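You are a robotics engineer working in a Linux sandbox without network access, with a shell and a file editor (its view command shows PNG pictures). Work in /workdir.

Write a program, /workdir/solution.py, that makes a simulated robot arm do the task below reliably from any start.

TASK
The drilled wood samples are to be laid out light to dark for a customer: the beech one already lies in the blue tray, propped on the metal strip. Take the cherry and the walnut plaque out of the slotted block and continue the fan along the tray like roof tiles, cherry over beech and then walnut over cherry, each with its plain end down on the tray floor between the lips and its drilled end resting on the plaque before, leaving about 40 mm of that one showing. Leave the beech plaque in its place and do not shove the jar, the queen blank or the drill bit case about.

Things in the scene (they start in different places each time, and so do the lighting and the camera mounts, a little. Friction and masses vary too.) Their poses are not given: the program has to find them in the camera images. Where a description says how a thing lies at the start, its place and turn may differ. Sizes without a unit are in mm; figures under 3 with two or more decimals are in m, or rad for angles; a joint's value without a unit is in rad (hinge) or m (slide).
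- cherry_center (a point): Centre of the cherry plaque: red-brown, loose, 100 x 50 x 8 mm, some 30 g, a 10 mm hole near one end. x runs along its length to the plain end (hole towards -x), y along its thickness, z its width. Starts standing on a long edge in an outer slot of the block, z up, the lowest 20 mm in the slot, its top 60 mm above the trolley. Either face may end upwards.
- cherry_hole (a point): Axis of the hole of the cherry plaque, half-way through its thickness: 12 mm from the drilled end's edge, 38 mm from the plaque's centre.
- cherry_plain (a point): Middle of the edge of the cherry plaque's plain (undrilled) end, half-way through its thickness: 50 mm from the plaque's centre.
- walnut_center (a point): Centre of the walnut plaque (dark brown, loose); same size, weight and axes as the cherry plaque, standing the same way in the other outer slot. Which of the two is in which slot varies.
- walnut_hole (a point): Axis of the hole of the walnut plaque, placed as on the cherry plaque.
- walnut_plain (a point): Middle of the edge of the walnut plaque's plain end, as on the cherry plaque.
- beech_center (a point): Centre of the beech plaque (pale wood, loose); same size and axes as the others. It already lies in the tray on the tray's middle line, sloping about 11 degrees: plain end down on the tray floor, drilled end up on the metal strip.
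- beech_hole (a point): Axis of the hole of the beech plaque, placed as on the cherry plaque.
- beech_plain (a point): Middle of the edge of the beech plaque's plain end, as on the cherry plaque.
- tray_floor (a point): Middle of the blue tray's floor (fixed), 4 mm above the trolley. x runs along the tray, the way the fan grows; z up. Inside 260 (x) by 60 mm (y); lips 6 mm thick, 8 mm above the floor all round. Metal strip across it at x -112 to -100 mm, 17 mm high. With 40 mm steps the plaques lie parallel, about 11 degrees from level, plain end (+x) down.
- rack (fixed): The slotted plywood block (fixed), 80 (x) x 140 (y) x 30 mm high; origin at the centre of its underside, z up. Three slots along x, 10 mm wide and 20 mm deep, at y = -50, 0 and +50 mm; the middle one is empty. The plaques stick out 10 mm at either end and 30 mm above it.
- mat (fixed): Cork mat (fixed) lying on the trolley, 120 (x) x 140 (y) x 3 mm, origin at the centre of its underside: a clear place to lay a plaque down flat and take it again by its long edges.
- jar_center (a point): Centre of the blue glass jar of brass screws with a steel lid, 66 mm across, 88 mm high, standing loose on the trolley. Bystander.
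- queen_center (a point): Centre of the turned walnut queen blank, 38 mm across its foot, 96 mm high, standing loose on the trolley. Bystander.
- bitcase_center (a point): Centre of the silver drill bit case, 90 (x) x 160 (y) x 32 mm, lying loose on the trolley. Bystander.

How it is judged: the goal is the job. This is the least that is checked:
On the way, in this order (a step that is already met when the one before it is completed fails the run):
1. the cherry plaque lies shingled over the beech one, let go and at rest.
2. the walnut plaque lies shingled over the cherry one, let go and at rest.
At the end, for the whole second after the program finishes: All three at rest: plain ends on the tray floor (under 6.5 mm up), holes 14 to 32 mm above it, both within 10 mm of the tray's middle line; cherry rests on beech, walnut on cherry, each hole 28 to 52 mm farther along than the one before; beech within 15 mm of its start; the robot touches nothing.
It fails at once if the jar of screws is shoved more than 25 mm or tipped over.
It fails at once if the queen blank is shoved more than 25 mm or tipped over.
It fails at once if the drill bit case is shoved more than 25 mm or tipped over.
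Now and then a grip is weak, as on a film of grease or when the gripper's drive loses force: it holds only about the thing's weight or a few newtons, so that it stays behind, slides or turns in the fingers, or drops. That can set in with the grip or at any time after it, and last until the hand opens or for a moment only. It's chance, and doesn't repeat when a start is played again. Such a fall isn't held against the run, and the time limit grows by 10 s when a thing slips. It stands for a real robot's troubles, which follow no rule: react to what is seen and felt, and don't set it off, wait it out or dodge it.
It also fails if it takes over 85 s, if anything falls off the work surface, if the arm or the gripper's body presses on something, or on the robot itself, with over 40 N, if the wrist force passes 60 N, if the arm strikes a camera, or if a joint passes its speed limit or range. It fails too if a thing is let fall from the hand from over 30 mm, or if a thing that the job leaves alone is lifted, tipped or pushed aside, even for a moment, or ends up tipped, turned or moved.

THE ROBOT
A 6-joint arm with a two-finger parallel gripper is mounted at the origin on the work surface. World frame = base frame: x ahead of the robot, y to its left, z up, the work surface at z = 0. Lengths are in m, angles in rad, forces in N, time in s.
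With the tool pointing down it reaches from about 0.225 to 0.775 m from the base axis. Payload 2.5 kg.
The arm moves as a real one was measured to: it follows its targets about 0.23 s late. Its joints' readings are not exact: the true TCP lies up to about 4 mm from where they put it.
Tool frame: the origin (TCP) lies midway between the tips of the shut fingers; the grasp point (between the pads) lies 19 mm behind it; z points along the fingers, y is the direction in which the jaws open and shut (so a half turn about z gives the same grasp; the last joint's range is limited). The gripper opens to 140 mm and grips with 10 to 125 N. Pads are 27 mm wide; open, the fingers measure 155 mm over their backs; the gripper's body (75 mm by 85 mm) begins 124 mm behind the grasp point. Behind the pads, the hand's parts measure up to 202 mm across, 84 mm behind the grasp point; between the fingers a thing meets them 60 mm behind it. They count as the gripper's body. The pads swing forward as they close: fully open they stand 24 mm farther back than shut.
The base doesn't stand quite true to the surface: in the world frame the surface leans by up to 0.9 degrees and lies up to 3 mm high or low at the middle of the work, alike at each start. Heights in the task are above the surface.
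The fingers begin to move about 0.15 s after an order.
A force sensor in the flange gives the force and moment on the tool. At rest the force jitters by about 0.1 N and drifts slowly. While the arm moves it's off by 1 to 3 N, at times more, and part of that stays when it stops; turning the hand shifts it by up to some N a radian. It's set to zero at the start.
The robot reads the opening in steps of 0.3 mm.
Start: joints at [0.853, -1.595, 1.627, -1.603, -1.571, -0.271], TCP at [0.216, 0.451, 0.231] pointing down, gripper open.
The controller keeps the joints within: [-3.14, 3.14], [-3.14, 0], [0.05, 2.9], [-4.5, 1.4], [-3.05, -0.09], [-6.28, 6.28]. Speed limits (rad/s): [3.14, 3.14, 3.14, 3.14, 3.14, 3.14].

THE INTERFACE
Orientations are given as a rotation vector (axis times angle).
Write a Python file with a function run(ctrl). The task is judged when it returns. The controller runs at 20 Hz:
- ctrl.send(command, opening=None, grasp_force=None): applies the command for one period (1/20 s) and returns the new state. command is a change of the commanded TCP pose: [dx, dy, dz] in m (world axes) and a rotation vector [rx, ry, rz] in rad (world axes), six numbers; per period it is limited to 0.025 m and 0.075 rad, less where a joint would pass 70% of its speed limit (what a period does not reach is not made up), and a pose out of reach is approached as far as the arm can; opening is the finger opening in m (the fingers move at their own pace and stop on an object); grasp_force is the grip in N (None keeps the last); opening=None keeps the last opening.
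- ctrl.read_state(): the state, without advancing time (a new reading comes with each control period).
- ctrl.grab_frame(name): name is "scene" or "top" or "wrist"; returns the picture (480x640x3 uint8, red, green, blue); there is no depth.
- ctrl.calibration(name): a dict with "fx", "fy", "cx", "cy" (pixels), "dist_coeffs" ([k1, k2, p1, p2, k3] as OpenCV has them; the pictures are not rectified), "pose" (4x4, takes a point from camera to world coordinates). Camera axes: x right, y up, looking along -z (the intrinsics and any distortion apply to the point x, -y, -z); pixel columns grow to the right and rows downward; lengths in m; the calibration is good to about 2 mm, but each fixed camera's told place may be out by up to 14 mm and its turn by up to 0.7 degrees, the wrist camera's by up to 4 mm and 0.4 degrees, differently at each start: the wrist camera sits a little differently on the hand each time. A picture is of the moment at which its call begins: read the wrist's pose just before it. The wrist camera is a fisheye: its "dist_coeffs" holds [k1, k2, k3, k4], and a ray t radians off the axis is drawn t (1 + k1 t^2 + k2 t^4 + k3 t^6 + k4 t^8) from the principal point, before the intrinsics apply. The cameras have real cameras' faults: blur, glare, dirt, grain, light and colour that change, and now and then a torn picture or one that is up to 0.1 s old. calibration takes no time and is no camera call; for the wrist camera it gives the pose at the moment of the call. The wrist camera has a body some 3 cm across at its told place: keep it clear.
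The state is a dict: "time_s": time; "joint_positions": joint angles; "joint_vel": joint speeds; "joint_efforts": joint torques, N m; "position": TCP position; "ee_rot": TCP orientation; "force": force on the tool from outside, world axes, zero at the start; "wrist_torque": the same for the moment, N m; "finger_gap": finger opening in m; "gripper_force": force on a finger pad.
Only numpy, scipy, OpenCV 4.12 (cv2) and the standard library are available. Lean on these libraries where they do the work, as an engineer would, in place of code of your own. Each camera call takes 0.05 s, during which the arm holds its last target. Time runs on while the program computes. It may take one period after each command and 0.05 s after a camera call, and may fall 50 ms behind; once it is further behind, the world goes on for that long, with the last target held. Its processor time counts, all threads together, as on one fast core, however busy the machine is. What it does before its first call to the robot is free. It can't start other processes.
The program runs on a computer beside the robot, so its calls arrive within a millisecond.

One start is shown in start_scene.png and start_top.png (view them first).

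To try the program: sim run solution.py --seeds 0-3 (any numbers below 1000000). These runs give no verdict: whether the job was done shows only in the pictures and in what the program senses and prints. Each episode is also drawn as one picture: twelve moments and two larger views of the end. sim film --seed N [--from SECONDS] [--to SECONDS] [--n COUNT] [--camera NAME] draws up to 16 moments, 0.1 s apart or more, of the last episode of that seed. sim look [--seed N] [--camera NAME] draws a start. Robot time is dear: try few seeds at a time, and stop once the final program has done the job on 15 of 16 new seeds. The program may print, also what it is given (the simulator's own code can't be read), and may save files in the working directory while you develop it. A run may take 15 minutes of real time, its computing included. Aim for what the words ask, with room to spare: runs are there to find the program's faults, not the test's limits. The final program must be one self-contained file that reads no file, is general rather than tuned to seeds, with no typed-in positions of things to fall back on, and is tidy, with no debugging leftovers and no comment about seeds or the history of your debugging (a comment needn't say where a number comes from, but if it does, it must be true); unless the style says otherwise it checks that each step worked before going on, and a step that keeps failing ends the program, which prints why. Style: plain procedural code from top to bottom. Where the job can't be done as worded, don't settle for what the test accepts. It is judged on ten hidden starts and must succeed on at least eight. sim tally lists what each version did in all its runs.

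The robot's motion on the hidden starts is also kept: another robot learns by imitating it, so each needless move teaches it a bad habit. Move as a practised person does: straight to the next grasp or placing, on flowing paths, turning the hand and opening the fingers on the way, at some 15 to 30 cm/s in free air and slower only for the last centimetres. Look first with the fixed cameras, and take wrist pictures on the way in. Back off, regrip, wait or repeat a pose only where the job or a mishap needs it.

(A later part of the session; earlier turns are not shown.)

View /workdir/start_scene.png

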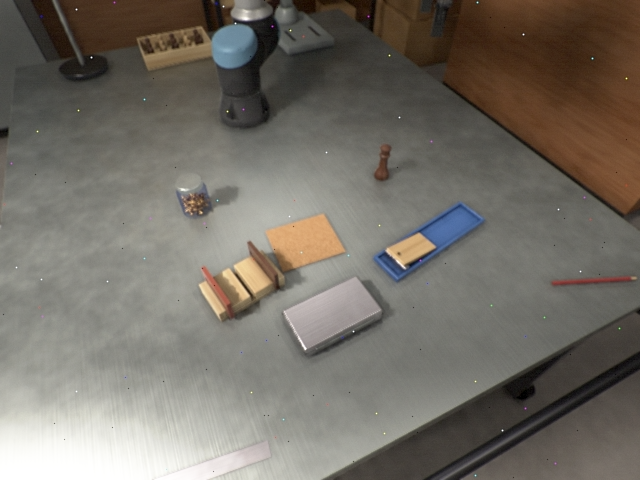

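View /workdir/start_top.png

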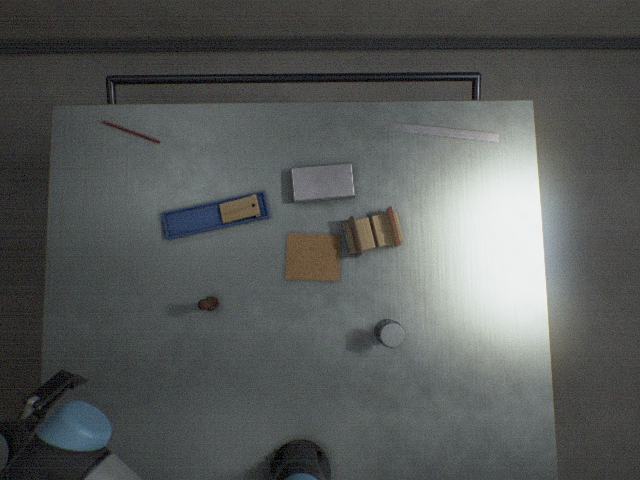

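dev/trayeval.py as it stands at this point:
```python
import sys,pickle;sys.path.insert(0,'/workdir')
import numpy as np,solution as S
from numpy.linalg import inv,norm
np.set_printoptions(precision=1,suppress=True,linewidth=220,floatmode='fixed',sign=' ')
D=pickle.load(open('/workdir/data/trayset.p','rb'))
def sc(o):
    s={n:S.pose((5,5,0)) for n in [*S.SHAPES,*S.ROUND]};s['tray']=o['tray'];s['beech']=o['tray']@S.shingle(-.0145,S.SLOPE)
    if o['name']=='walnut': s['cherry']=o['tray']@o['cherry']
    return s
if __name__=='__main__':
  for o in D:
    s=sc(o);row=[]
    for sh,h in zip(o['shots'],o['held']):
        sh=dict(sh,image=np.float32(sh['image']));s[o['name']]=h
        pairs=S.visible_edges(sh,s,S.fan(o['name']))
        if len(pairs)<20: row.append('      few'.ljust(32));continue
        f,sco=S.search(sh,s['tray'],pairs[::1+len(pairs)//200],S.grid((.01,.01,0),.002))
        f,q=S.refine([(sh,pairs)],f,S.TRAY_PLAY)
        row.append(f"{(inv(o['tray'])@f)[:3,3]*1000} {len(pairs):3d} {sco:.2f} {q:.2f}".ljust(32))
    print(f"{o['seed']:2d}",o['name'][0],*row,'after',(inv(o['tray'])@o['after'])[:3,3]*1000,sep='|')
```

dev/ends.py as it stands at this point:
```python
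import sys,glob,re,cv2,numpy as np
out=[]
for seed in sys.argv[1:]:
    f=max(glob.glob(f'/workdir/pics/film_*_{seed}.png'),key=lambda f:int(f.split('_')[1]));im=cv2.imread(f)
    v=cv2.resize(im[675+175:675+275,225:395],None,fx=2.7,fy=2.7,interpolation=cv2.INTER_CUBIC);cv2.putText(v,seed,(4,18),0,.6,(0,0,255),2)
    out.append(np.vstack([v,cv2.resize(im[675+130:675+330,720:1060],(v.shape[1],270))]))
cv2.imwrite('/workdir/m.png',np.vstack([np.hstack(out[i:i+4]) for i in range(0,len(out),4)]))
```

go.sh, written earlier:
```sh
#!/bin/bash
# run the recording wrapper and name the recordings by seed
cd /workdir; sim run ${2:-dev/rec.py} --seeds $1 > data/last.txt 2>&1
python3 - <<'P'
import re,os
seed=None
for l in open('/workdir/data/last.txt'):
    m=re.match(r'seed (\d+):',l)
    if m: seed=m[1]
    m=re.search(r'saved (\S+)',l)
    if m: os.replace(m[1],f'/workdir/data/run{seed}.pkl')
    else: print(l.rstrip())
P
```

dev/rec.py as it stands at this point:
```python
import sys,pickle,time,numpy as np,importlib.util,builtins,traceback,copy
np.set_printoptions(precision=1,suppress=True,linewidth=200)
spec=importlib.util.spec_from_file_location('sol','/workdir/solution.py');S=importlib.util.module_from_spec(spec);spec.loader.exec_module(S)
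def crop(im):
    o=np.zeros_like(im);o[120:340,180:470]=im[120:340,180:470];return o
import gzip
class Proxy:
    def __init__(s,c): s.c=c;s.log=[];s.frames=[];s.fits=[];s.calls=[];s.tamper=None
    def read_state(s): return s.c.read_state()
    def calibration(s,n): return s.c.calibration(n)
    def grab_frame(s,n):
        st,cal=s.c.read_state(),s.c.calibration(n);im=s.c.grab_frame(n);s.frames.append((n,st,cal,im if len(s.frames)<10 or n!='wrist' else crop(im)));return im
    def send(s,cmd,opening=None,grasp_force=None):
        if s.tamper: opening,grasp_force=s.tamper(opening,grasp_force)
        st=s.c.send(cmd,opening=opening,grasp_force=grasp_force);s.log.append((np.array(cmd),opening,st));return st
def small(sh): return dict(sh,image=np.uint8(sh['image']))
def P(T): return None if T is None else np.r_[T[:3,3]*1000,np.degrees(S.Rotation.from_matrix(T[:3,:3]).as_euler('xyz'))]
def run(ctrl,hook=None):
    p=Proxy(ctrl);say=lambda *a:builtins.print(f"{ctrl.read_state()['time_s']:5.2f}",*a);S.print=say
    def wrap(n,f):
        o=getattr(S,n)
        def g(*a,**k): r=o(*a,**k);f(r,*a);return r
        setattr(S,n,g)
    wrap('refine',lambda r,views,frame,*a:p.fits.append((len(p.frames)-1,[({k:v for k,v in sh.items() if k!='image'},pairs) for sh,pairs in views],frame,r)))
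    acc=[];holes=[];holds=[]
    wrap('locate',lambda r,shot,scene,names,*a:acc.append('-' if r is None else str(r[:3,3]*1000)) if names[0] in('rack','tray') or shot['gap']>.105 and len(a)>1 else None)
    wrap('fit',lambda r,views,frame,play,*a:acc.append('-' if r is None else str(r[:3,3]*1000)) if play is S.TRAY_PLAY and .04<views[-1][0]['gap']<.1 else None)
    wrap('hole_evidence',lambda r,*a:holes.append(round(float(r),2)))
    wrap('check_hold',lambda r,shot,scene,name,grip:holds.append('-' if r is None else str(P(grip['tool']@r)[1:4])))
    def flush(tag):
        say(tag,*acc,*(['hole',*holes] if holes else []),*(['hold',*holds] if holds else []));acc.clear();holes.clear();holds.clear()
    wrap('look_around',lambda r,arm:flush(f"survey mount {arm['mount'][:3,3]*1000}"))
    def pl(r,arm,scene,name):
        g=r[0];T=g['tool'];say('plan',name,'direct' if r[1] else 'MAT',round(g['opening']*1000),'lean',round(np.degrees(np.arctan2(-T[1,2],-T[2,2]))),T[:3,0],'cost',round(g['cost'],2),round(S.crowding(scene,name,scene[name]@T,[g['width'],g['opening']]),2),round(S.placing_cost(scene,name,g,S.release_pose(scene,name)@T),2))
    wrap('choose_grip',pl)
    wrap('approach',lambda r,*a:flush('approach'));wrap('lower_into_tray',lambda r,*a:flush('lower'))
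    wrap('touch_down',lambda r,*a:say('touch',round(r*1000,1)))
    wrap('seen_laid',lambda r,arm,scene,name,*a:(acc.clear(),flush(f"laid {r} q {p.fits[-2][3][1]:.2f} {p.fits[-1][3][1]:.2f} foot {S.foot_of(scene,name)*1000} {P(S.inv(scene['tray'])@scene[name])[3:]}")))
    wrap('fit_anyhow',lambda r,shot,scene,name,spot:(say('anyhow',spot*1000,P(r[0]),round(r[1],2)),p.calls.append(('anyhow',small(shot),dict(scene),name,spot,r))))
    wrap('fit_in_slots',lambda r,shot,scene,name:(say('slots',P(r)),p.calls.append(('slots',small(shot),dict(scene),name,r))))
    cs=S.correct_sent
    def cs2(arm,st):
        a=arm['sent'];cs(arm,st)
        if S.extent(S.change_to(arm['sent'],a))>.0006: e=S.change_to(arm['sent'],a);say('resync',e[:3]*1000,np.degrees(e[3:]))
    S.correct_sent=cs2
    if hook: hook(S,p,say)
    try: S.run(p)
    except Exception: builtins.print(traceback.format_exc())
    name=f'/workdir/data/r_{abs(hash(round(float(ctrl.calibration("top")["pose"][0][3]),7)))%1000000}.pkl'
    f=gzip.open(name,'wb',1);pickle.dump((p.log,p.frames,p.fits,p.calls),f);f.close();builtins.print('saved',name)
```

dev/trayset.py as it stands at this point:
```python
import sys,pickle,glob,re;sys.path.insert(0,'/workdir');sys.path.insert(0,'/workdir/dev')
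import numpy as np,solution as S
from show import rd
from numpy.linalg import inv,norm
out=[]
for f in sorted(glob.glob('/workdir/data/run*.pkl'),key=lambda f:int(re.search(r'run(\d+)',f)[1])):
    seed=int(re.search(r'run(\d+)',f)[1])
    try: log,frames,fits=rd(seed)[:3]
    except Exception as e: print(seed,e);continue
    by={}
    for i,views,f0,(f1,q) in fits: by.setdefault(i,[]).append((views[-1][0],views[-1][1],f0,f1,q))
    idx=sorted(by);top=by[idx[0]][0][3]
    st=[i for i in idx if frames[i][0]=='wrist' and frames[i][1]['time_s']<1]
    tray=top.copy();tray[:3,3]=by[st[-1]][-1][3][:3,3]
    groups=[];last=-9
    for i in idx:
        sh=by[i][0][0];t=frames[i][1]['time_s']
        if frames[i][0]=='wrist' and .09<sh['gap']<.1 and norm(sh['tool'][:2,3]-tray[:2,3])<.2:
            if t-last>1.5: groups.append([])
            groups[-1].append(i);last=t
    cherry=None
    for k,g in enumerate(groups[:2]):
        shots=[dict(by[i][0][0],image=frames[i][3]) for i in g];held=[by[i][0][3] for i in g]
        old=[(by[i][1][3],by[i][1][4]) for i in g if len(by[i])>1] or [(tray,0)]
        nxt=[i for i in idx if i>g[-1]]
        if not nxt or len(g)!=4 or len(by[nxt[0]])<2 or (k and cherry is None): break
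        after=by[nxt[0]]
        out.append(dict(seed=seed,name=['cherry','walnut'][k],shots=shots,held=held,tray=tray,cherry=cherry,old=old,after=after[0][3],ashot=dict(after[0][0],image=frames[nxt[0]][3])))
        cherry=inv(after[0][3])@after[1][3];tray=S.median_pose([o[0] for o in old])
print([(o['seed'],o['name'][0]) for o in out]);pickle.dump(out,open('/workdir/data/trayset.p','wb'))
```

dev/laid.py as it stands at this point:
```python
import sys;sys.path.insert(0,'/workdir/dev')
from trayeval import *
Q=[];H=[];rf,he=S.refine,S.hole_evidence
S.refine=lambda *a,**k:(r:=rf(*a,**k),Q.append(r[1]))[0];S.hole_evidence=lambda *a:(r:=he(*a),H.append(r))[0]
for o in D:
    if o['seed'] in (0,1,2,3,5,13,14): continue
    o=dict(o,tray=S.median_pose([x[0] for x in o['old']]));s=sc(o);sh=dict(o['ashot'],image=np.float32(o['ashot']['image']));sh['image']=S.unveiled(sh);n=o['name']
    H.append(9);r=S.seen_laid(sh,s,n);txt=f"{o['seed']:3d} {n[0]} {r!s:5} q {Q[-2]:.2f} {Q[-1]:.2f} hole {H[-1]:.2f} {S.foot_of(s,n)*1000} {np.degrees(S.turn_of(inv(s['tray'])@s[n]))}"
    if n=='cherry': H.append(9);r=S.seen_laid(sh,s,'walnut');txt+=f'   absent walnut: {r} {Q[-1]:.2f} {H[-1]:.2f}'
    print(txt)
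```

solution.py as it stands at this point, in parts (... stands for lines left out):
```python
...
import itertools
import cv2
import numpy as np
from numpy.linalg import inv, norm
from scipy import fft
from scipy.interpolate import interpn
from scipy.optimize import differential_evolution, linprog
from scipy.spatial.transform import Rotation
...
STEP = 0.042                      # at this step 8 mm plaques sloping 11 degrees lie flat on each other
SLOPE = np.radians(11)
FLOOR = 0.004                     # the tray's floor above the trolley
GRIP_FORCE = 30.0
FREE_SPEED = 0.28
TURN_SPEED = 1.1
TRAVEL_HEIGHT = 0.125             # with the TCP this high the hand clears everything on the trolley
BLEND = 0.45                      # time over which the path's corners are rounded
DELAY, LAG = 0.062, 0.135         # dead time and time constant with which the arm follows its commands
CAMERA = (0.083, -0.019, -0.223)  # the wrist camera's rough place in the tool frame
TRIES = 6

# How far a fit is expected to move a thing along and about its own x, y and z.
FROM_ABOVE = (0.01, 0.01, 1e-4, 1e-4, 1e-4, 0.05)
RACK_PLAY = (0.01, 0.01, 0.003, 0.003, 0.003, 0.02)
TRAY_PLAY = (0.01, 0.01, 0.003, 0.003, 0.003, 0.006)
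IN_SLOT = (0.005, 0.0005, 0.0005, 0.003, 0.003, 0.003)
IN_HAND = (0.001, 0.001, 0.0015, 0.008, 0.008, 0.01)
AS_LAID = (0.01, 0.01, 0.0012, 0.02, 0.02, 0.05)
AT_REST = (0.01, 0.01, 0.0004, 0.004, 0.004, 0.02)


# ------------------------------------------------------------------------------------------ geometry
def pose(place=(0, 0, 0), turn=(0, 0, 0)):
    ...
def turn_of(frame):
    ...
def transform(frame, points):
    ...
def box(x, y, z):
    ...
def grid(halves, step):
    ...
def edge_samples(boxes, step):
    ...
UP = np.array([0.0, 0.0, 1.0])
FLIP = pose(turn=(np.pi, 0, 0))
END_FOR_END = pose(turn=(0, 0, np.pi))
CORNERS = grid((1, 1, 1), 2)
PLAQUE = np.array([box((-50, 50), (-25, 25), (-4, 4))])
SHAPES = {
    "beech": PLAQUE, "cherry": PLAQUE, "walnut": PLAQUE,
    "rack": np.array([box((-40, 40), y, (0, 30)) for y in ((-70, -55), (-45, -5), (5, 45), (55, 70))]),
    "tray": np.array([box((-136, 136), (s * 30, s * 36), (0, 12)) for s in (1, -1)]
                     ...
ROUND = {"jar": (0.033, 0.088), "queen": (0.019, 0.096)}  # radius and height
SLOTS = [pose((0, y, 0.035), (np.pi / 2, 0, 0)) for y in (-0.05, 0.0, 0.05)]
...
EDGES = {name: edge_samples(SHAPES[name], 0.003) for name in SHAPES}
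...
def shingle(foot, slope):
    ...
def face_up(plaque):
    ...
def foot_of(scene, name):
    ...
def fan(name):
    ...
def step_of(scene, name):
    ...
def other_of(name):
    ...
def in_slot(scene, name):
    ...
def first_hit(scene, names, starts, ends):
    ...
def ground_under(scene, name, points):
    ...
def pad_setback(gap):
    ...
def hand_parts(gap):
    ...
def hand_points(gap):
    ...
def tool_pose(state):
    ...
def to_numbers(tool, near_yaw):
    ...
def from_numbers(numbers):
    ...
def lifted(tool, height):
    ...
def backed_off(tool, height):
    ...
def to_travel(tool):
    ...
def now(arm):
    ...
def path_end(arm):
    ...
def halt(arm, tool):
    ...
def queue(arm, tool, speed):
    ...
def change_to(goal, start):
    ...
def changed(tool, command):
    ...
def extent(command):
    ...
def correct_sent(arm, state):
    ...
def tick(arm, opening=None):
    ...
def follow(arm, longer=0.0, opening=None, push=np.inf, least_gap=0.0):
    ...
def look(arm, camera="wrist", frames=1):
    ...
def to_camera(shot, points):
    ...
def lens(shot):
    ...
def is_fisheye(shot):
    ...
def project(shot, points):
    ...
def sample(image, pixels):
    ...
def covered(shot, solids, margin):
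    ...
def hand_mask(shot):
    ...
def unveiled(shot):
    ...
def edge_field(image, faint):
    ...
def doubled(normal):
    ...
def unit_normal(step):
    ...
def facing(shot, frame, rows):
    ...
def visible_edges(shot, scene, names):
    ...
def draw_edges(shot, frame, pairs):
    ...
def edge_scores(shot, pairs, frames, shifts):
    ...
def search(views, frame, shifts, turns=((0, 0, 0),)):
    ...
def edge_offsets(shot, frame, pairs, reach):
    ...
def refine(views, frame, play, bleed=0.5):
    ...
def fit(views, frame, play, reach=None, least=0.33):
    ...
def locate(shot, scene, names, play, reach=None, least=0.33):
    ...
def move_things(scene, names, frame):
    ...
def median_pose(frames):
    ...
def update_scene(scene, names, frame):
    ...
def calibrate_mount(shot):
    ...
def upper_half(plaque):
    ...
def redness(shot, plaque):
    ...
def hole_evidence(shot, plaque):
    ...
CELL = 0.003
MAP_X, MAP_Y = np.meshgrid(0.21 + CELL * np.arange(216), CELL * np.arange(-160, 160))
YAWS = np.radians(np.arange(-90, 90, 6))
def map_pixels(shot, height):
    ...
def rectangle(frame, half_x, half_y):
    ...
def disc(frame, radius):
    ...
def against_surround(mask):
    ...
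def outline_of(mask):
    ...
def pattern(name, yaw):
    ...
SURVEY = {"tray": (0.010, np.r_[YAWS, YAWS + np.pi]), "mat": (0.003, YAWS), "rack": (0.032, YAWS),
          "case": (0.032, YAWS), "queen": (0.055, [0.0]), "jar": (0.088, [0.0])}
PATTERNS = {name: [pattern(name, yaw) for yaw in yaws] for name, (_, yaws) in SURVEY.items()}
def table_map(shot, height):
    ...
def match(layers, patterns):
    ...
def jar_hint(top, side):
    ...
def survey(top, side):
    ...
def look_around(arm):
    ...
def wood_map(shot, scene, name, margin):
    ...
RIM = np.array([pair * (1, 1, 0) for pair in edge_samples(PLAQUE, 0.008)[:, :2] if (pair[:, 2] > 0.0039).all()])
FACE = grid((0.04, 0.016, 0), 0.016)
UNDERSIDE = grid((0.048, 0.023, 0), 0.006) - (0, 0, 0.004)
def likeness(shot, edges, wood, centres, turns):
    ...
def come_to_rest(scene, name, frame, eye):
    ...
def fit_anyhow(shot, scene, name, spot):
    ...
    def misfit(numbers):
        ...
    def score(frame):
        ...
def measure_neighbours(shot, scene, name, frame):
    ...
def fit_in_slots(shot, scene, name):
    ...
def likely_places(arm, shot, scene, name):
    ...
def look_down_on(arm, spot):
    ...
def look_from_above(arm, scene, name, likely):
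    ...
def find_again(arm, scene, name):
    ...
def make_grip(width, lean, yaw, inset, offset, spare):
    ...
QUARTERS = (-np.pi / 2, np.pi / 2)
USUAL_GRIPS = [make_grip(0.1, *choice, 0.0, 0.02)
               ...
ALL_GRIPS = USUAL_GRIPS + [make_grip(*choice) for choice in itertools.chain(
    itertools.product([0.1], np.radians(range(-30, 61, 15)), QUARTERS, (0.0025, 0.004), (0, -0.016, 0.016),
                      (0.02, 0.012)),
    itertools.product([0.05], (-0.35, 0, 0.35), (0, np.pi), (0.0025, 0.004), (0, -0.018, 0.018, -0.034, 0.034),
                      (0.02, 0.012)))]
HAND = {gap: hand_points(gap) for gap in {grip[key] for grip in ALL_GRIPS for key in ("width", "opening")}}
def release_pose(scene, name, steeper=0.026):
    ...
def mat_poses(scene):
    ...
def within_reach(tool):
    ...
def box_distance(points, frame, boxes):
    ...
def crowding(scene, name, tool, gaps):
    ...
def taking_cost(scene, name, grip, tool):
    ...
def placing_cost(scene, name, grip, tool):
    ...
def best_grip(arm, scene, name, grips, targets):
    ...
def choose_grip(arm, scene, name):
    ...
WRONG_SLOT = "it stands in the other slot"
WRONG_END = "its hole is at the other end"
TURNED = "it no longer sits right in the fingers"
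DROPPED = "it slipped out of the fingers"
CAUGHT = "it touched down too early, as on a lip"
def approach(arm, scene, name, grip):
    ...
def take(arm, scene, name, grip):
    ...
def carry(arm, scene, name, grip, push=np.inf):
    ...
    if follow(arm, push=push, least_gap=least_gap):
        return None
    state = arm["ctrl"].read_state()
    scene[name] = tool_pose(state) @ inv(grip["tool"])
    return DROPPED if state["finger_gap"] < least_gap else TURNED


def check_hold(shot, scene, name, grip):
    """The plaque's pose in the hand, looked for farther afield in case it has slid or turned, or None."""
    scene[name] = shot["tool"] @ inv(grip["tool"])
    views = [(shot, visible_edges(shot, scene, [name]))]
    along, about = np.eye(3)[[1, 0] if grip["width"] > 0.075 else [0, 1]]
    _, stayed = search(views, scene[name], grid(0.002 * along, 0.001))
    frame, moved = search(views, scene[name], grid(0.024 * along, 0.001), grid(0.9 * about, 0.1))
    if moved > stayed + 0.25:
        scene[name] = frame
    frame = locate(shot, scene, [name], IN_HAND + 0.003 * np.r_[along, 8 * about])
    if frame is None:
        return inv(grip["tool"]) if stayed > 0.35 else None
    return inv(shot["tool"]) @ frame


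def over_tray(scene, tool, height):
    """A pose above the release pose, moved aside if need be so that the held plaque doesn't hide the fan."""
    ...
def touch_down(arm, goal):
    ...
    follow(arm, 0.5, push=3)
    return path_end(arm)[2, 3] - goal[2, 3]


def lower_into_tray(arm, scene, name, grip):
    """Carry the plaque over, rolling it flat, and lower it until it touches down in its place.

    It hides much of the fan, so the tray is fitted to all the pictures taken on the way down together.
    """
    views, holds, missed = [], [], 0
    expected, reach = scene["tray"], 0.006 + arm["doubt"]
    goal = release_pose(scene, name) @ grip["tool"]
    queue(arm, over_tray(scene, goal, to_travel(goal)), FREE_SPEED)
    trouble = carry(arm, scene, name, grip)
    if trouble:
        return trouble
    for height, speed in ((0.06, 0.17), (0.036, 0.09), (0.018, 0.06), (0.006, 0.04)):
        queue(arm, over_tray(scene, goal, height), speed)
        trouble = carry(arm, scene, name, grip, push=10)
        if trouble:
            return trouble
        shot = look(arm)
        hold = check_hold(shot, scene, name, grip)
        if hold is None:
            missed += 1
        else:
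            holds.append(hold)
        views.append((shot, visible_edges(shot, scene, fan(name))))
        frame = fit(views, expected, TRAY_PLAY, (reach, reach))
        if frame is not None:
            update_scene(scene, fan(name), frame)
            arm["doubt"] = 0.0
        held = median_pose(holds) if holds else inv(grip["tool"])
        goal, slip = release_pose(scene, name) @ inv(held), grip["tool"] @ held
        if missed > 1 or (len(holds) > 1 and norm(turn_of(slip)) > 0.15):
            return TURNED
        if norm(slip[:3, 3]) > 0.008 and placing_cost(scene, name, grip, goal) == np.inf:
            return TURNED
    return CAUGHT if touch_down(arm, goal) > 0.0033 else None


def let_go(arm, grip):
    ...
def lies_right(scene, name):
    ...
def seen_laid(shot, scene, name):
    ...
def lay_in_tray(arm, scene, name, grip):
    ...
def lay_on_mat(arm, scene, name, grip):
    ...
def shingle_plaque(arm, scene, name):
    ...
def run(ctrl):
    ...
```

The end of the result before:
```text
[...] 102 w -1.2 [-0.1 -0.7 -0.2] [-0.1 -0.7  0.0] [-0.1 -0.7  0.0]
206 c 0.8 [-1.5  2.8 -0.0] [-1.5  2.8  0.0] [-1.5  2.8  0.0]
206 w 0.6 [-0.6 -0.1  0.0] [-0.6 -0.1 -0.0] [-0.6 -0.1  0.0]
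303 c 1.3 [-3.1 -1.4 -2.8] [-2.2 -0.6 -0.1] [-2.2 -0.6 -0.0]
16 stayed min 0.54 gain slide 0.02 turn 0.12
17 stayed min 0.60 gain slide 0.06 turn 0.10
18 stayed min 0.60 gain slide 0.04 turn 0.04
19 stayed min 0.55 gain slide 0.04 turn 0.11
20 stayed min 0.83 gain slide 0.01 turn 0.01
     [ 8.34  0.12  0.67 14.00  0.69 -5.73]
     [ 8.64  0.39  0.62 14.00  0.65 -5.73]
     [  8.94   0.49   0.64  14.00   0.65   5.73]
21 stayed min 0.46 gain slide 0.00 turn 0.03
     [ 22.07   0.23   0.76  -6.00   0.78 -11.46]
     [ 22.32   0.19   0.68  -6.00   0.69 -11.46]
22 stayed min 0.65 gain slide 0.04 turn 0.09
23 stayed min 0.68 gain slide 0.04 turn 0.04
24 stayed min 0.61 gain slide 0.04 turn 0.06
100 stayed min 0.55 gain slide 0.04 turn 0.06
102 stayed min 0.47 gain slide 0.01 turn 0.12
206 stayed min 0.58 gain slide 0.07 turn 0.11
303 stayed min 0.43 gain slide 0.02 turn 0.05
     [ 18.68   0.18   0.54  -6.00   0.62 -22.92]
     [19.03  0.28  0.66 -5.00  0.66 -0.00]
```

```bash
cd /workdir && python3 - <<'E'
s=open('solution.py').read()
def rep(a,b):
    global s
    assert s.count(a)==1,(s.count(a),a)
    s=s.replace(a,b)
rep('''IN_SLOT = (''','''TRAY_LEVEL = (0.01, 0.01, 0.0003, 0.003, 0.003, 0.006)
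IN_SLOT = (''')
rep("fit(views, expected, TRAY_PLAY,","fit(views, expected, TRAY_LEVEL,")
rep('''    It hides much of the fan, so the tray is fitted to all the pictures taken on the way down together.
''','''    It hides much of the fan, so the tray is fitted to all the pictures on the way down together, and keeps
    the height it has.
''')
i=s.index('def check_hold');j=s.index('    frame = locate(shot, scene, [name], IN_HAND')
s=s[:i]+'''def check_hold(shot, scene, name, grip):
    """The plaque's pose in the hand, or None. A slide or a turn is believed only if it fits clearly better."""
    scene[name] = shot["tool"] @ inv(grip["tool"])
    views = [(shot, visible_edges(shot, scene, [name]))]
    along, about = np.eye(3)[[1, 0] if grip["width"] > 0.075 else [0, 1]]
    _, stayed = search(views, scene[name], grid(0.002 * along, 0.001))
    slid = search(views, scene[name], grid(0.024 * along, 0.001))
    turned = search(views, scene[name], grid(0.024 * along, 0.001), grid(0.9 * about, 0.1))
    frame, moved = turned if turned[1] > max(slid[1], stayed) + 0.2 else slid
    if moved > stayed + 0.15:
        scene[name] = frame
'''+s[j:]
open('solution.py','w').write(s)
s=open('dev/rec.py').read()
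s=s.replace("if play is S.TRAY_PLAY and .04","if play is S.TRAY_LEVEL and .04")
open('dev/rec.py','w').write(s)
E
python3 -m pyflakes solution.py; dev/go.sh 302,303
```

```text
seed 302: ran (24.58 s, 0.33 s of it while the program computed)
  peaks (forces smoothed over 0.04 s; joint_speed as a share of its limit): {'wrist_N': 12.84, 'joint_speed': 0.59}
  printed:
     0.62 survey mount [ 2.7  0.5 -0.9] [673.1 176.5  -0. ] [ 569.7 -307.2   -0. ] [664.3 178.    1.1]
     0.62 plan cherry direct 120 lean 45 [ 0.  -0.7  0.7] cost 0.0 0 0
     4.97 approach [ 553.7 -305.5    1.8] [ 554.  -306.     2.8] [ 553.9 -305.4    2.4] [ 553.9 -304.6    1.9] hole 0.44 0.8 1.09 0.79
    10.68 touch 0.9
    10.68 lower [662.5 181.4   1.1] [662.6 181.5   1.1] [662.4 181.4   1.1] [662.2 181.5   1.1] hold [-0.4  0.  -0.3] [-0.3  0.  -0.6] [-0.3  0.  -0.6] [-0.2  0.1 -0.5]
    11.47 laid True q 0.64 0.62 foot [27.3  0.7  4.1] [-0.4 10.9 -1. ] hole 2.06
    11.47 cherry laid, 42 mm along from the beech
    11.47 plan walnut direct 120 lean 45 [ 0.  -0.7  0.7] cost 0.0 0 0
    14.32 approach [ 555.  -306.6    1.7] [ 554.1 -306.6    2.5] [ 553.9 -305.2    1.7] [ 553.9 -304.8    1.6] hole 0.79 0.88 0.92 1.27
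    20.12 touch 0.2
    20.12 lower [662.4 180.4   1.1] [662.4 180.9   1.1] [662.1 181.4   1.1] [661.9 181.5   1.1] hold [-0.3  0.1 -0.7] [-0.3  0.  -0.5] [-0.3  0.1 -0.3] [-0.3  0.1 -0.3]
    20.93 laid False q 0.61 0.45 foot [69.4 -4.1  4.6] [-1.3 10.8 -5.1] hole 1.89
    21.98 resync [ 0.9  0.  -0.5] [-0. -0.  0.]
    22.02 resync [ 0.5 -0.  -0.2] [-0. -0.  0.]
    22.48 laid True q 0.66 0.75 foot [69.2 -1.2  4.2] [ 0.1 11.  -1.2] hole 2.95
    22.48 walnut laid, 42 mm along from the cherry
seed 303: ran (23.66 s, 0.31 s of it while the program computed)
  peaks (forces smoothed over 0.04 s; joint_speed as a share of its limit): {'wrist_N': 15.1, 'joint_speed': 0.57}
  printed:
     0.72 survey mount [-2.8 -1.1 -0. ] [555.7 230.4  -0. ] [ 551.4 -336.5   -0. ] [544.3 233.5   1.3]
     0.72 plan cherry direct 120 lean 50 [ 0.  -0.6  0.8] cost 0.0 0 0
     5.08 approach [ 542.2 -337.8    1.9] [ 542.5 -338.6    1.4] [ 542.5 -338.5    1.7] [ 542.4 -337.8    1.2] hole 0.91 1.13 1.58 1.45
    11.22 touch -0.7
    11.22 lower [546.3 229.2   1.3] [546.1 230.3   1.3] [545.5 230.9   1.3] [544.7 231.    1.3] hold [-0.4 -0.2  0.1] [-0.3 -0.2  0.1] [-0.  -0.  -0.1] [-0.   0.  -0.2]
    12.03 laid True q 0.53 0.66 foot [27.4  0.7  3.8] [-0.3 10.7  0.2] hole 2.51
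    12.03 cherry laid, 42 mm along from the beech
    12.03 plan walnut direct 120 lean 45 [ 0.  -0.7  0.7] cost 0.0 0 0
    14.97 approach [ 542.5 -342.3    0.4] [ 542.1 -338.2    0.2] [ 542.5 -337.9    0.5] [ 542.6 -337.9    1.1] hole 0.33 1.01 1.53 2.09
    20.88 touch -0.9
    20.88 lower [545.4 230.4   1.3] [545.1 231.6   1.2] [544.9 232.3   1.2] [544.5 232.3   1.2] hold [-0.1  0.2 -0.2] [ 0.   0.  -0.2] [ 0.1  0.  -0.4] [ 0.1 -0.  -0.4]
    21.68 laid True q 0.48 0.51 foot [69.1  0.9  4.4] [-0.2 10.9  0.3] hole 1.85
    21.68 walnut laid, 42 mm along from the cherry
seed 302 drawn, picture: /workdir/pics/film_74_302.png
seed 303 drawn, picture: /workdir/pics/film_74_303.png
2 run
```

```bash
cd /workdir && python3 dev/trayset.py >/dev/null && cat > dev/laid2.py <<'E'
import sys;sys.path.insert(0,'/workdir/dev')
from trayeval import *
def search(views, frame, shifts, turns=((0, 0, 0),)):
    frames = [frame @ S.pose(turn=turn) for turn in turns]
    scores = np.mean([S.edge_scores(shot, pairs[::1 + len(pairs) // 200], frames, shifts) for shot, pairs in views], 0)
    scores -= 0.08 * norm(shifts, axis=1) / abs(shifts).max()+K*norm(turns,axis=1)[:,None]/(abs(np.array(turns)).max()+1e-9)
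    turn, shift = np.unravel_index(scores.argmax(), scores.shape)
    return frames[turn] @ S.pose(shifts[shift]), scores.max()
S.search=search
for o in D:
    if o['seed'] in (0,1,2,3,5,12,13,14,23): continue
    o=dict(o,tray=o['old'][-1][0] if o['seed']>18 else S.median_pose([x[0] for x in o['old']]));sh=dict(o['ashot'],image=np.float32(o['ashot']['image']));sh['image']=S.unveiled(sh);n=o['name'];row=[]
    for K in (0,.04,.08,.15):
        s=sc(o);r=S.seen_laid(sh,s,n);row.append(f"{r!s:5} {S.foot_of(s,n)[1]*1000:5.1f} {np.degrees(S.turn_of(inv(s['tray'])@s[n]))[2]:5.1f} |")
    print(f"{o['seed']:3d} {n[0]}",*row)
E
python3 dev/laid2.py
```

```text
  4 c True    1.8  -0.1 | True    2.0   0.1 | True    2.0   0.1 | True    2.0   0.1 |
  4 w True    1.9   0.2 | True    1.8   0.1 | True    1.8   0.1 | True    1.8   0.1 |
  6 c True    1.6  -0.5 | True    1.7  -0.4 | True    1.7  -0.4 | True    1.7  -0.4 |
  6 w True   -0.3  -1.0 | True   -0.1  -0.8 | True    0.0  -0.6 | True    0.0  -0.6 |
  7 c True    0.8  -0.3 | True   -0.0   0.1 | True   -0.0   0.1 | True   -0.0   0.1 |
  7 w True    4.2   1.6 | True    1.9   0.1 | True    1.9   0.1 | True    1.9   0.1 |
  8 c True   -0.6  -1.8 | True   -0.5  -1.7 | True   -0.4  -1.6 | True   -0.4  -1.6 |
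  8 w True    1.1  -1.3 | True    1.1  -1.3 | True    1.1  -1.3 | True    1.1  -1.3 |
  9 c True    0.1   0.1 | True    0.0   0.0 | True    0.0   0.0 | True    0.0   0.0 |
  9 w True   -0.2  -0.1 | True   -0.2  -0.1 | True   -0.2  -0.1 | True   -0.2  -0.1 |
 10 c True   -2.6  -1.5 | True   -2.6  -1.5 | True   -2.6  -1.5 | True   -2.6  -1.5 |
 10 w True    2.7   0.4 | True    2.7   0.4 | True    2.7   0.4 | True    2.7   0.4 |
 11 c True    0.3   1.1 | True    0.3   1.1 | True    0.2   1.0 | True    0.2   1.0 |
 11 w True   -0.6  -0.3 | True   -0.6  -0.3 | True   -0.6  -0.3 | True   -0.6  -0.3 |
 15 c True   -0.4   0.6 | True   -0.5   0.4 | True   -0.5   0.4 | True   -0.5   0.4 |
 15 w True   -0.7  -0.4 | True   -0.7  -0.4 | True   -0.7  -0.4 | True   -0.7  -0.4 |
 16 c True   -1.5  -0.5 | True    0.4  -0.7 | True    0.4  -0.7 | True    0.4  -0.7 |
 16 w True    2.0  -0.2 | True    2.1  -0.1 | True    2.1  -0.1 | True    2.1  -0.1 |
 17 c True    1.9  -0.2 | True    2.0  -0.1 | True    2.0  -0.1 | True    2.0  -0.1 |
 17 w True    2.6   1.7 | True    2.6   1.7 | True    2.6   1.7 | True    2.6   1.7 |
 18 c True    0.2  -1.1 | True    0.2  -1.1 | True    0.4  -0.8 | True    0.4  -0.8 |
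 18 w True   -1.8  -0.7 | True   -1.8  -0.6 | True   -1.8  -0.6 | True   -1.8  -0.6 |
 21 c True    1.2  -0.5 | True    1.3  -0.3 | True    1.3  -0.3 | True    1.3  -0.3 |
 22 c True    0.7  -0.3 | True    0.7  -0.3 | True    0.8  -0.2 | True    0.8  -0.2 |
 22 w True    0.2  -0.4 | True    0.3  -0.3 | True    0.3  -0.3 | True    0.3  -0.3 |
 24 c True    1.1   0.4 | True    1.3   0.7 | True    1.3   0.7 | True    1.3   0.7 |
 24 w False  -0.0   0.0 | False  -0.0   0.0 | False  -0.0   0.0 | False  -0.0   0.0 |
100 c True    1.2   1.1 | True    1.4   1.4 | True    1.4   1.4 | True    1.4   1.4 |
100 w True   -0.7  -1.2 | True   -0.7  -1.2 | True   -0.7  -1.2 | True   -0.7  -1.2 |
102 c True    0.1  -0.4 | True    0.2  -0.4 | True    0.2  -0.4 | True    0.2  -0.4 |
102 w True    4.1   2.3 | True    3.9   2.0 | True    3.9   2.0 | True    3.9   2.0 |
206 c True    2.3   0.8 | True    1.9   0.0 | True    1.9   0.0 | True    1.9   0.0 |
206 w True    2.3   3.0 | True    1.8   1.9 | True    1.8   1.9 | True    1.8   1.9 |
302 c True    0.7  -0.9 | True    0.8  -0.8 | True    0.8  -0.8 | True    0.8  -0.8 |
302 w False  -4.0  -4.9 | True    5.0  -0.1 | True    5.0  -0.1 | True    5.0  -0.1 |
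303 c True    0.7   0.2 | True    0.5   0.1 | True    0.5   0.1 | True    0.5   0.1 |
303 w True    0.6  -0.3 | True    0.6  -0.3 | True    0.6  -0.3 | True    0.6  -0.3 |
```

```bash
cd /workdir && md5sum solution.py; sim run solution.py --seeds 400-403 | grep -v drawn
```

```text
629e9a1de37146a1ab3cd9046eed20db  solution.py
seed 400: ran (23.12 s, 0.32 s of it while the program computed)
  peaks (forces smoothed over 0.04 s; joint_speed as a share of its limit): {'wrist_N': 15.47, 'joint_speed': 0.4}
  printed:
    cherry laid, 43 mm along from the beech
    walnut laid, 43 mm along from the cherry
seed 401: ran (23.99 s, 0.29 s of it while the program computed)
  peaks (forces smoothed over 0.04 s; joint_speed as a share of its limit): {'wrist_N': 13.2, 'joint_speed': 0.57}
  printed:
    cherry laid, 42 mm along from the beech
    walnut laid, 42 mm along from the cherry
seed 402: ran (23.64 s, 0.94 s of it while the program computed)
  peaks (forces smoothed over 0.04 s; joint_speed as a share of its limit): {'wrist_N': 18.72, 'joint_speed': 0.52}
  printed:
    cherry laid, 42 mm along from the beech
    walnut laid, 43 mm along from the cherry
seed 403: ran (22.59 s, 0.09 s of it while the program computed)
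  peaks (forces smoothed over 0.04 s; joint_speed as a share of its limit): {'wrist_N': 17.33, 'joint_speed': 0.65}
  printed:
    cherry laid, 42 mm along from the beech
    walnut laid, 42 mm along from the cherry
4 run
```

```bash
cd /workdir && sim run solution.py --seeds 404-407 | grep -v drawn; python3 dev/ends.py $(seq 400 407)
```

View /workdir/m.png

```text
seed 404: ran (23.11 s, 0.06 s of it while the program computed)
  peaks (forces smoothed over 0.04 s; joint_speed as a share of its limit): {'wrist_N': 18.96, 'joint_speed': 0.41}
  printed:
    cherry laid, 43 mm along from the beech
    walnut laid, 40 mm along from the cherry
seed 405: ran (23.27 s, 0.12 s of it while the program computed)
  peaks (forces smoothed over 0.04 s; joint_speed as a share of its limit): {'wrist_N': 16.86, 'joint_speed': 0.49}
  printed:
    cherry laid, 43 mm along from the beech
    walnut laid, 42 mm along from the cherry
seed 406: ran (26.57 s, 0.07 s of it while the program computed)
  peaks (forces smoothed over 0.04 s; joint_speed as a share of its limit): {'wrist_N': 13.13, 'joint_speed': 0.64}
  printed:
    cherry: it slipped out of the fingers
    cherry laid, 41 mm along from the beech
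    walnut laid, 43 mm along from the cherry
seed 407: ran (22.84 s, 0.19 s of it while the program computed)
  peaks (forces smoothed over 0.04 s; joint_speed as a share of its limit): {'wrist_N': 16.08, 'joint_speed': 0.47}
  printed:
    cherry laid, 41 mm along from the beech
    walnut laid, 41 mm along from the cherry
4 run
```

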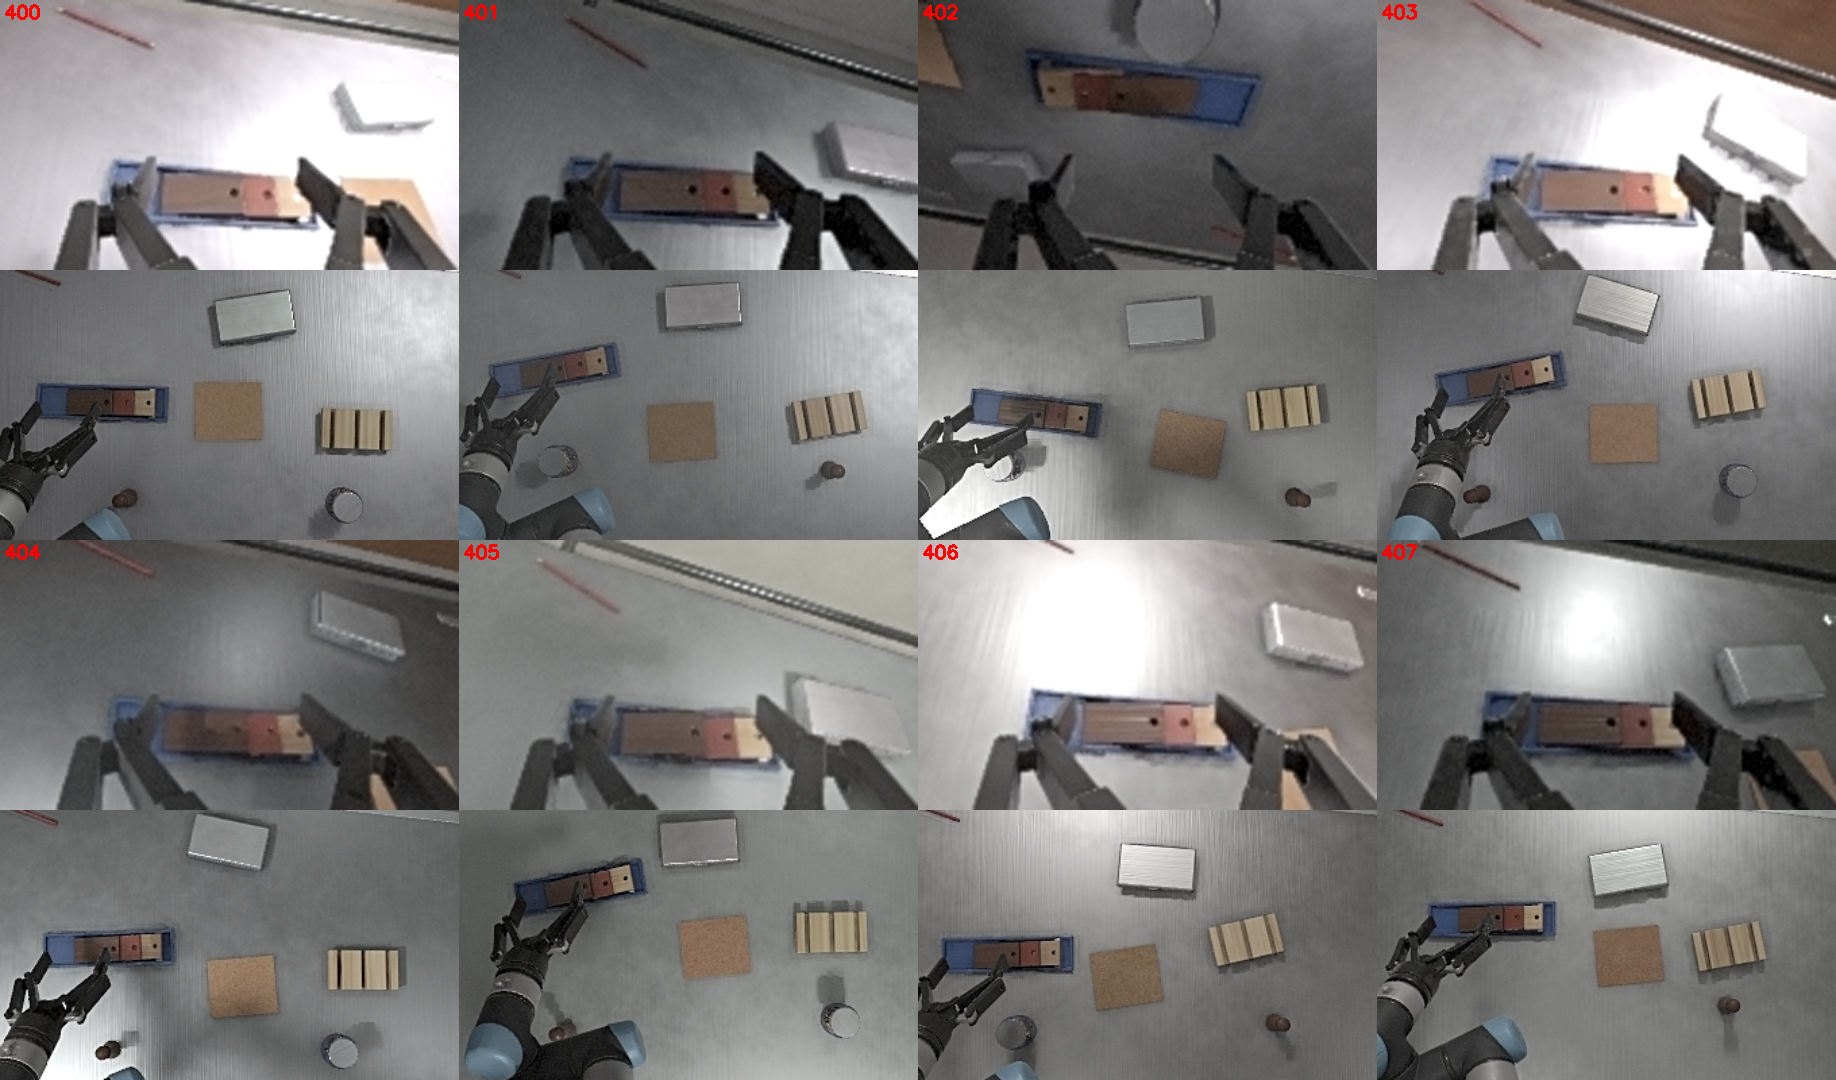

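```bash
cd /workdir && sim run solution.py --seeds 408-411 | grep -v drawn
```

```text
seed 408: ran (22.36 s, 0.06 s of it while the program computed)
  peaks (forces smoothed over 0.04 s; joint_speed as a share of its limit): {'wrist_N': 13.63, 'joint_speed': 0.49}
  printed:
    cherry laid, 41 mm along from the beech
    walnut laid, 43 mm along from the cherry
seed 409: ran (24.63 s, 0.18 s of it while the program computed)
  peaks (forces smoothed over 0.04 s; joint_speed as a share of its limit): {'wrist_N': 12.17, 'joint_speed': 0.63}
  printed:
    cherry laid, 42 mm along from the beech
    walnut laid, 42 mm along from the cherry
seed 410: ran (22.37 s, 0.17 s of it while the program computed)
  peaks (forces smoothed over 0.04 s; joint_speed as a share of its limit): {'wrist_N': 12.19, 'joint_speed': 0.42}
  printed:
    cherry laid, 42 mm along from the beech
    walnut laid, 43 mm along from the cherry
seed 411: ran (23.15 s)
  peaks (forces smoothed over 0.04 s; joint_speed as a share of its limit): {'wrist_N': 17.9, 'joint_speed': 0.64}
  printed:
    cherry laid, 42 mm along from the beech
    walnut laid, 42 mm along from the cherry
4 run
```

```bash
cd /workdir && sim run solution.py --seeds 412-415 | grep -v drawn; python3 dev/ends.py $(seq 408 415); sim tally; md5sum solution.py
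```

View /workdir/m.png

```text
seed 412: ran (24.43 s, 0.08 s of it while the program computed)
  peaks (forces smoothed over 0.04 s; joint_speed as a share of its limit): {'wrist_N': 14.7, 'joint_speed': 0.4}
  printed:
    cherry: it touched down too early, as on a lip
    cherry laid, 42 mm along from the beech
    walnut laid, 42 mm along from the cherry
seed 413: ran (27.02 s, 0.23 s of it while the program computed)
  peaks (forces smoothed over 0.04 s; joint_speed as a share of its limit): {'wrist_N': 19.88, 'joint_speed': 0.49}
  printed:
    cherry laid, 43 mm along from the beech
    walnut: it slipped out of the fingers
    walnut laid, 42 mm along from the cherry
seed 414: ran (24.42 s, 0.07 s of it while the program computed)
  peaks (forces smoothed over 0.04 s; joint_speed as a share of its limit): {'wrist_N': 10.21, 'joint_speed': 0.5}
  printed:
    cherry: it touched down too early, as on a lip
    cherry laid, 41 mm along from the beech
    walnut laid, 43 mm along from the cherry
seed 415: ran (22.68 s, 0.08 s of it while the program computed)
  peaks (forces smoothed over 0.04 s; joint_speed as a share of its limit): {'wrist_N': 19.52, 'joint_speed': 0.43}
  printed:
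    cherry laid, 42 mm along from the beech
    walnut laid, 42 mm along from the cherry
4 run
versions 1-6: 41 runs
version 7, dev/drop.py: 6 runs, on seeds 12,15,19-22; peak wrist force 20 N, highest fall 73 mm, largest shift of a thing to be left alone 0 mm
version 8, dev/wrong.py: 1 runs, on seeds 23; peak wrist force 13 N, highest fall 0 mm, largest shift of a thing to be left alone 0 mm
version 9, solution.py: 4 runs, on seeds 100-103; peak wrist force 26 N, highest fall 1 mm, largest shift of a thing to be left alone 16 mm
version 10, dev/rec.py: 1 runs, on seeds 102; peak wrist force 27 N, highest fall 1 mm, largest shift of a thing to be left alone 22 mm
version 11, dev/rec.py: 2 runs, on seeds 102,206; peak wrist force 20 N, highest fall 2 mm, largest shift of a thing to be left alone 0 mm
version 12, dev/second.py: 1 runs, on seeds 24; peak wrist force 14 N, highest fall 1 mm, largest shift of a thing to be left alone 0 mm
version 13, solution.py: 8 runs, on seeds 200-207; peak wrist force 22 N, highest fall 2 mm, largest shift of a thing to be left alone 0 mm
version 14, dev/rec.py: 2 runs, on seeds 100,206; peak wrist force 17 N, highest fall 2 mm, largest shift of a thing to be left alone 0 mm
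version 15, dev/rec.py: 2 runs, on seeds 206,303; peak wrist force 13 N, highest fall 0 mm, largest shift of a thing to be left alone 0 mm
version 16, solution.py: 4 runs, on seeds 300-303; peak wrist force 20 N, highest fall 2 mm, largest shift of a thing to be left alone 0 mm
version 17, dev/rec.py: 2 runs, on seeds 302-303; peak wrist force 15 N, highest fall 0 mm, largest shift of a thing to be left alone 0 mm
version 18, solution.py as it stands: 16 runs, on seeds 400-415; peak wrist force 20 N, highest fall 2 mm, largest shift of a thing to be left alone 0 mm
629e9a1de37146a1ab3cd9046eed20db  solution.py
```

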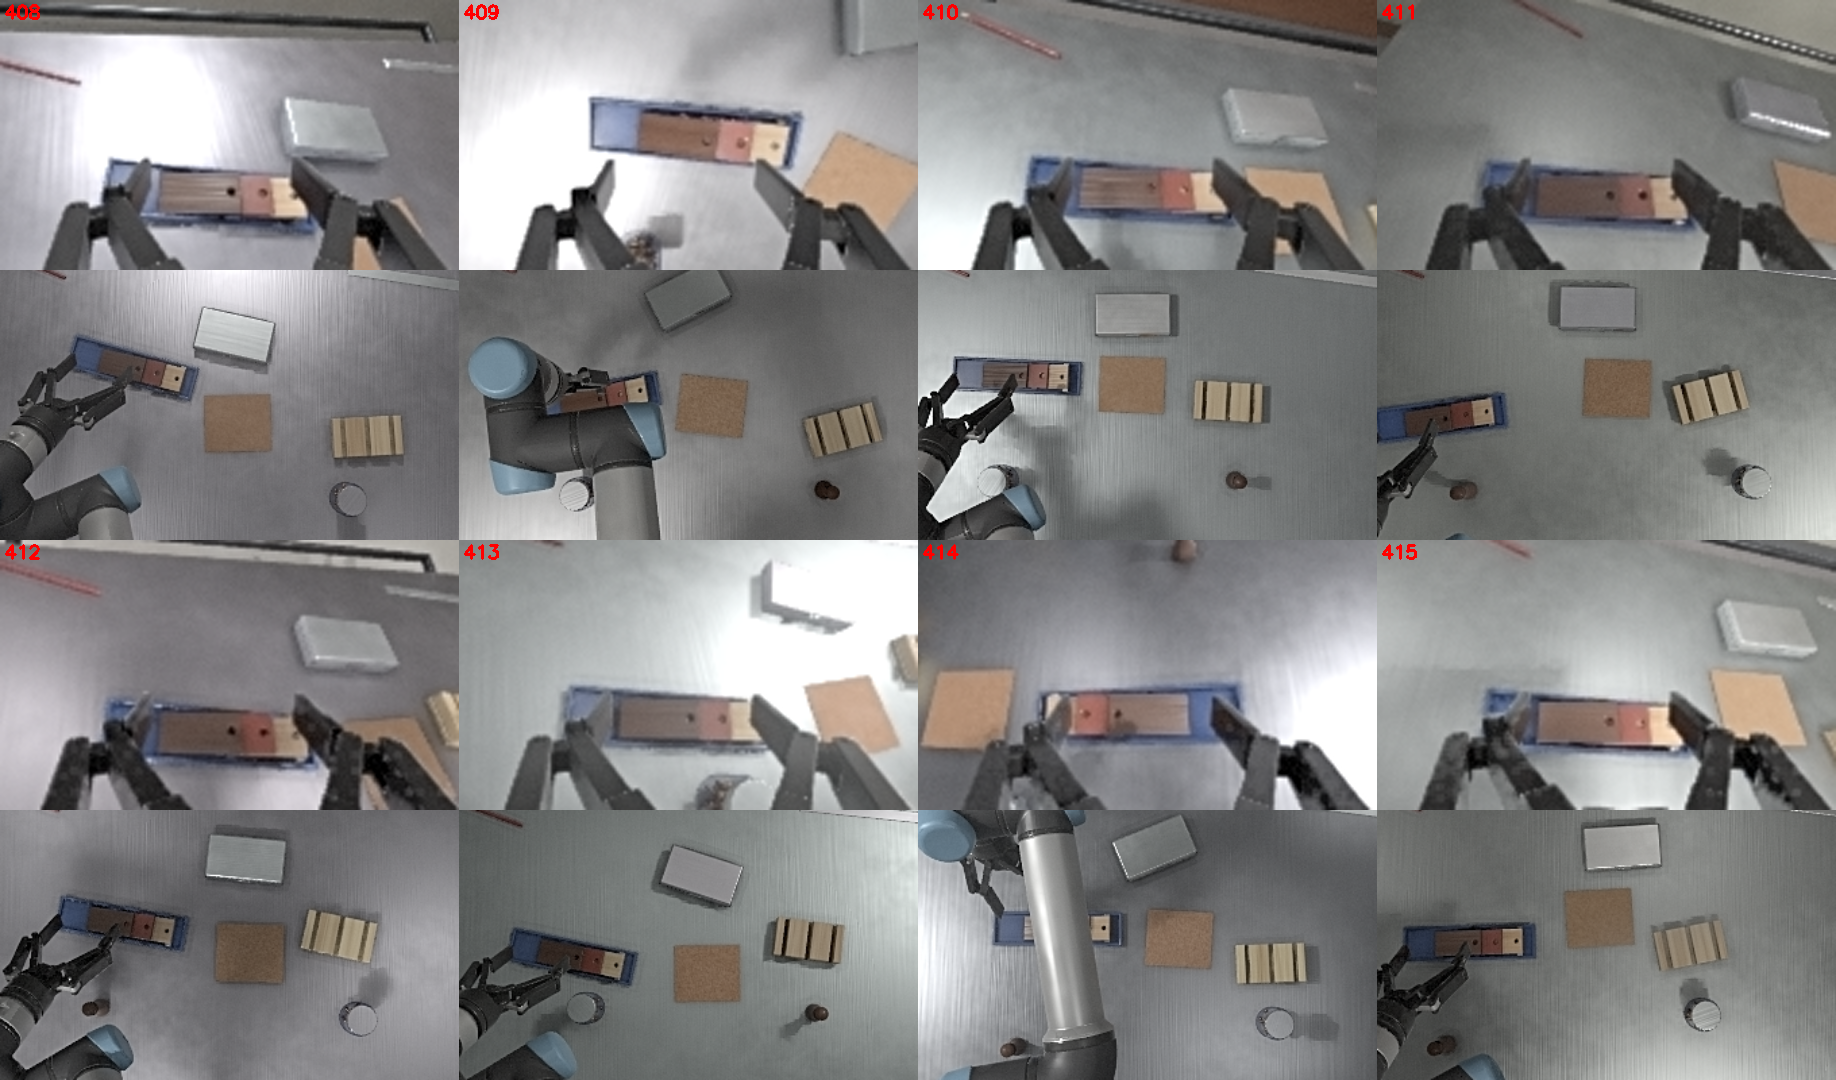

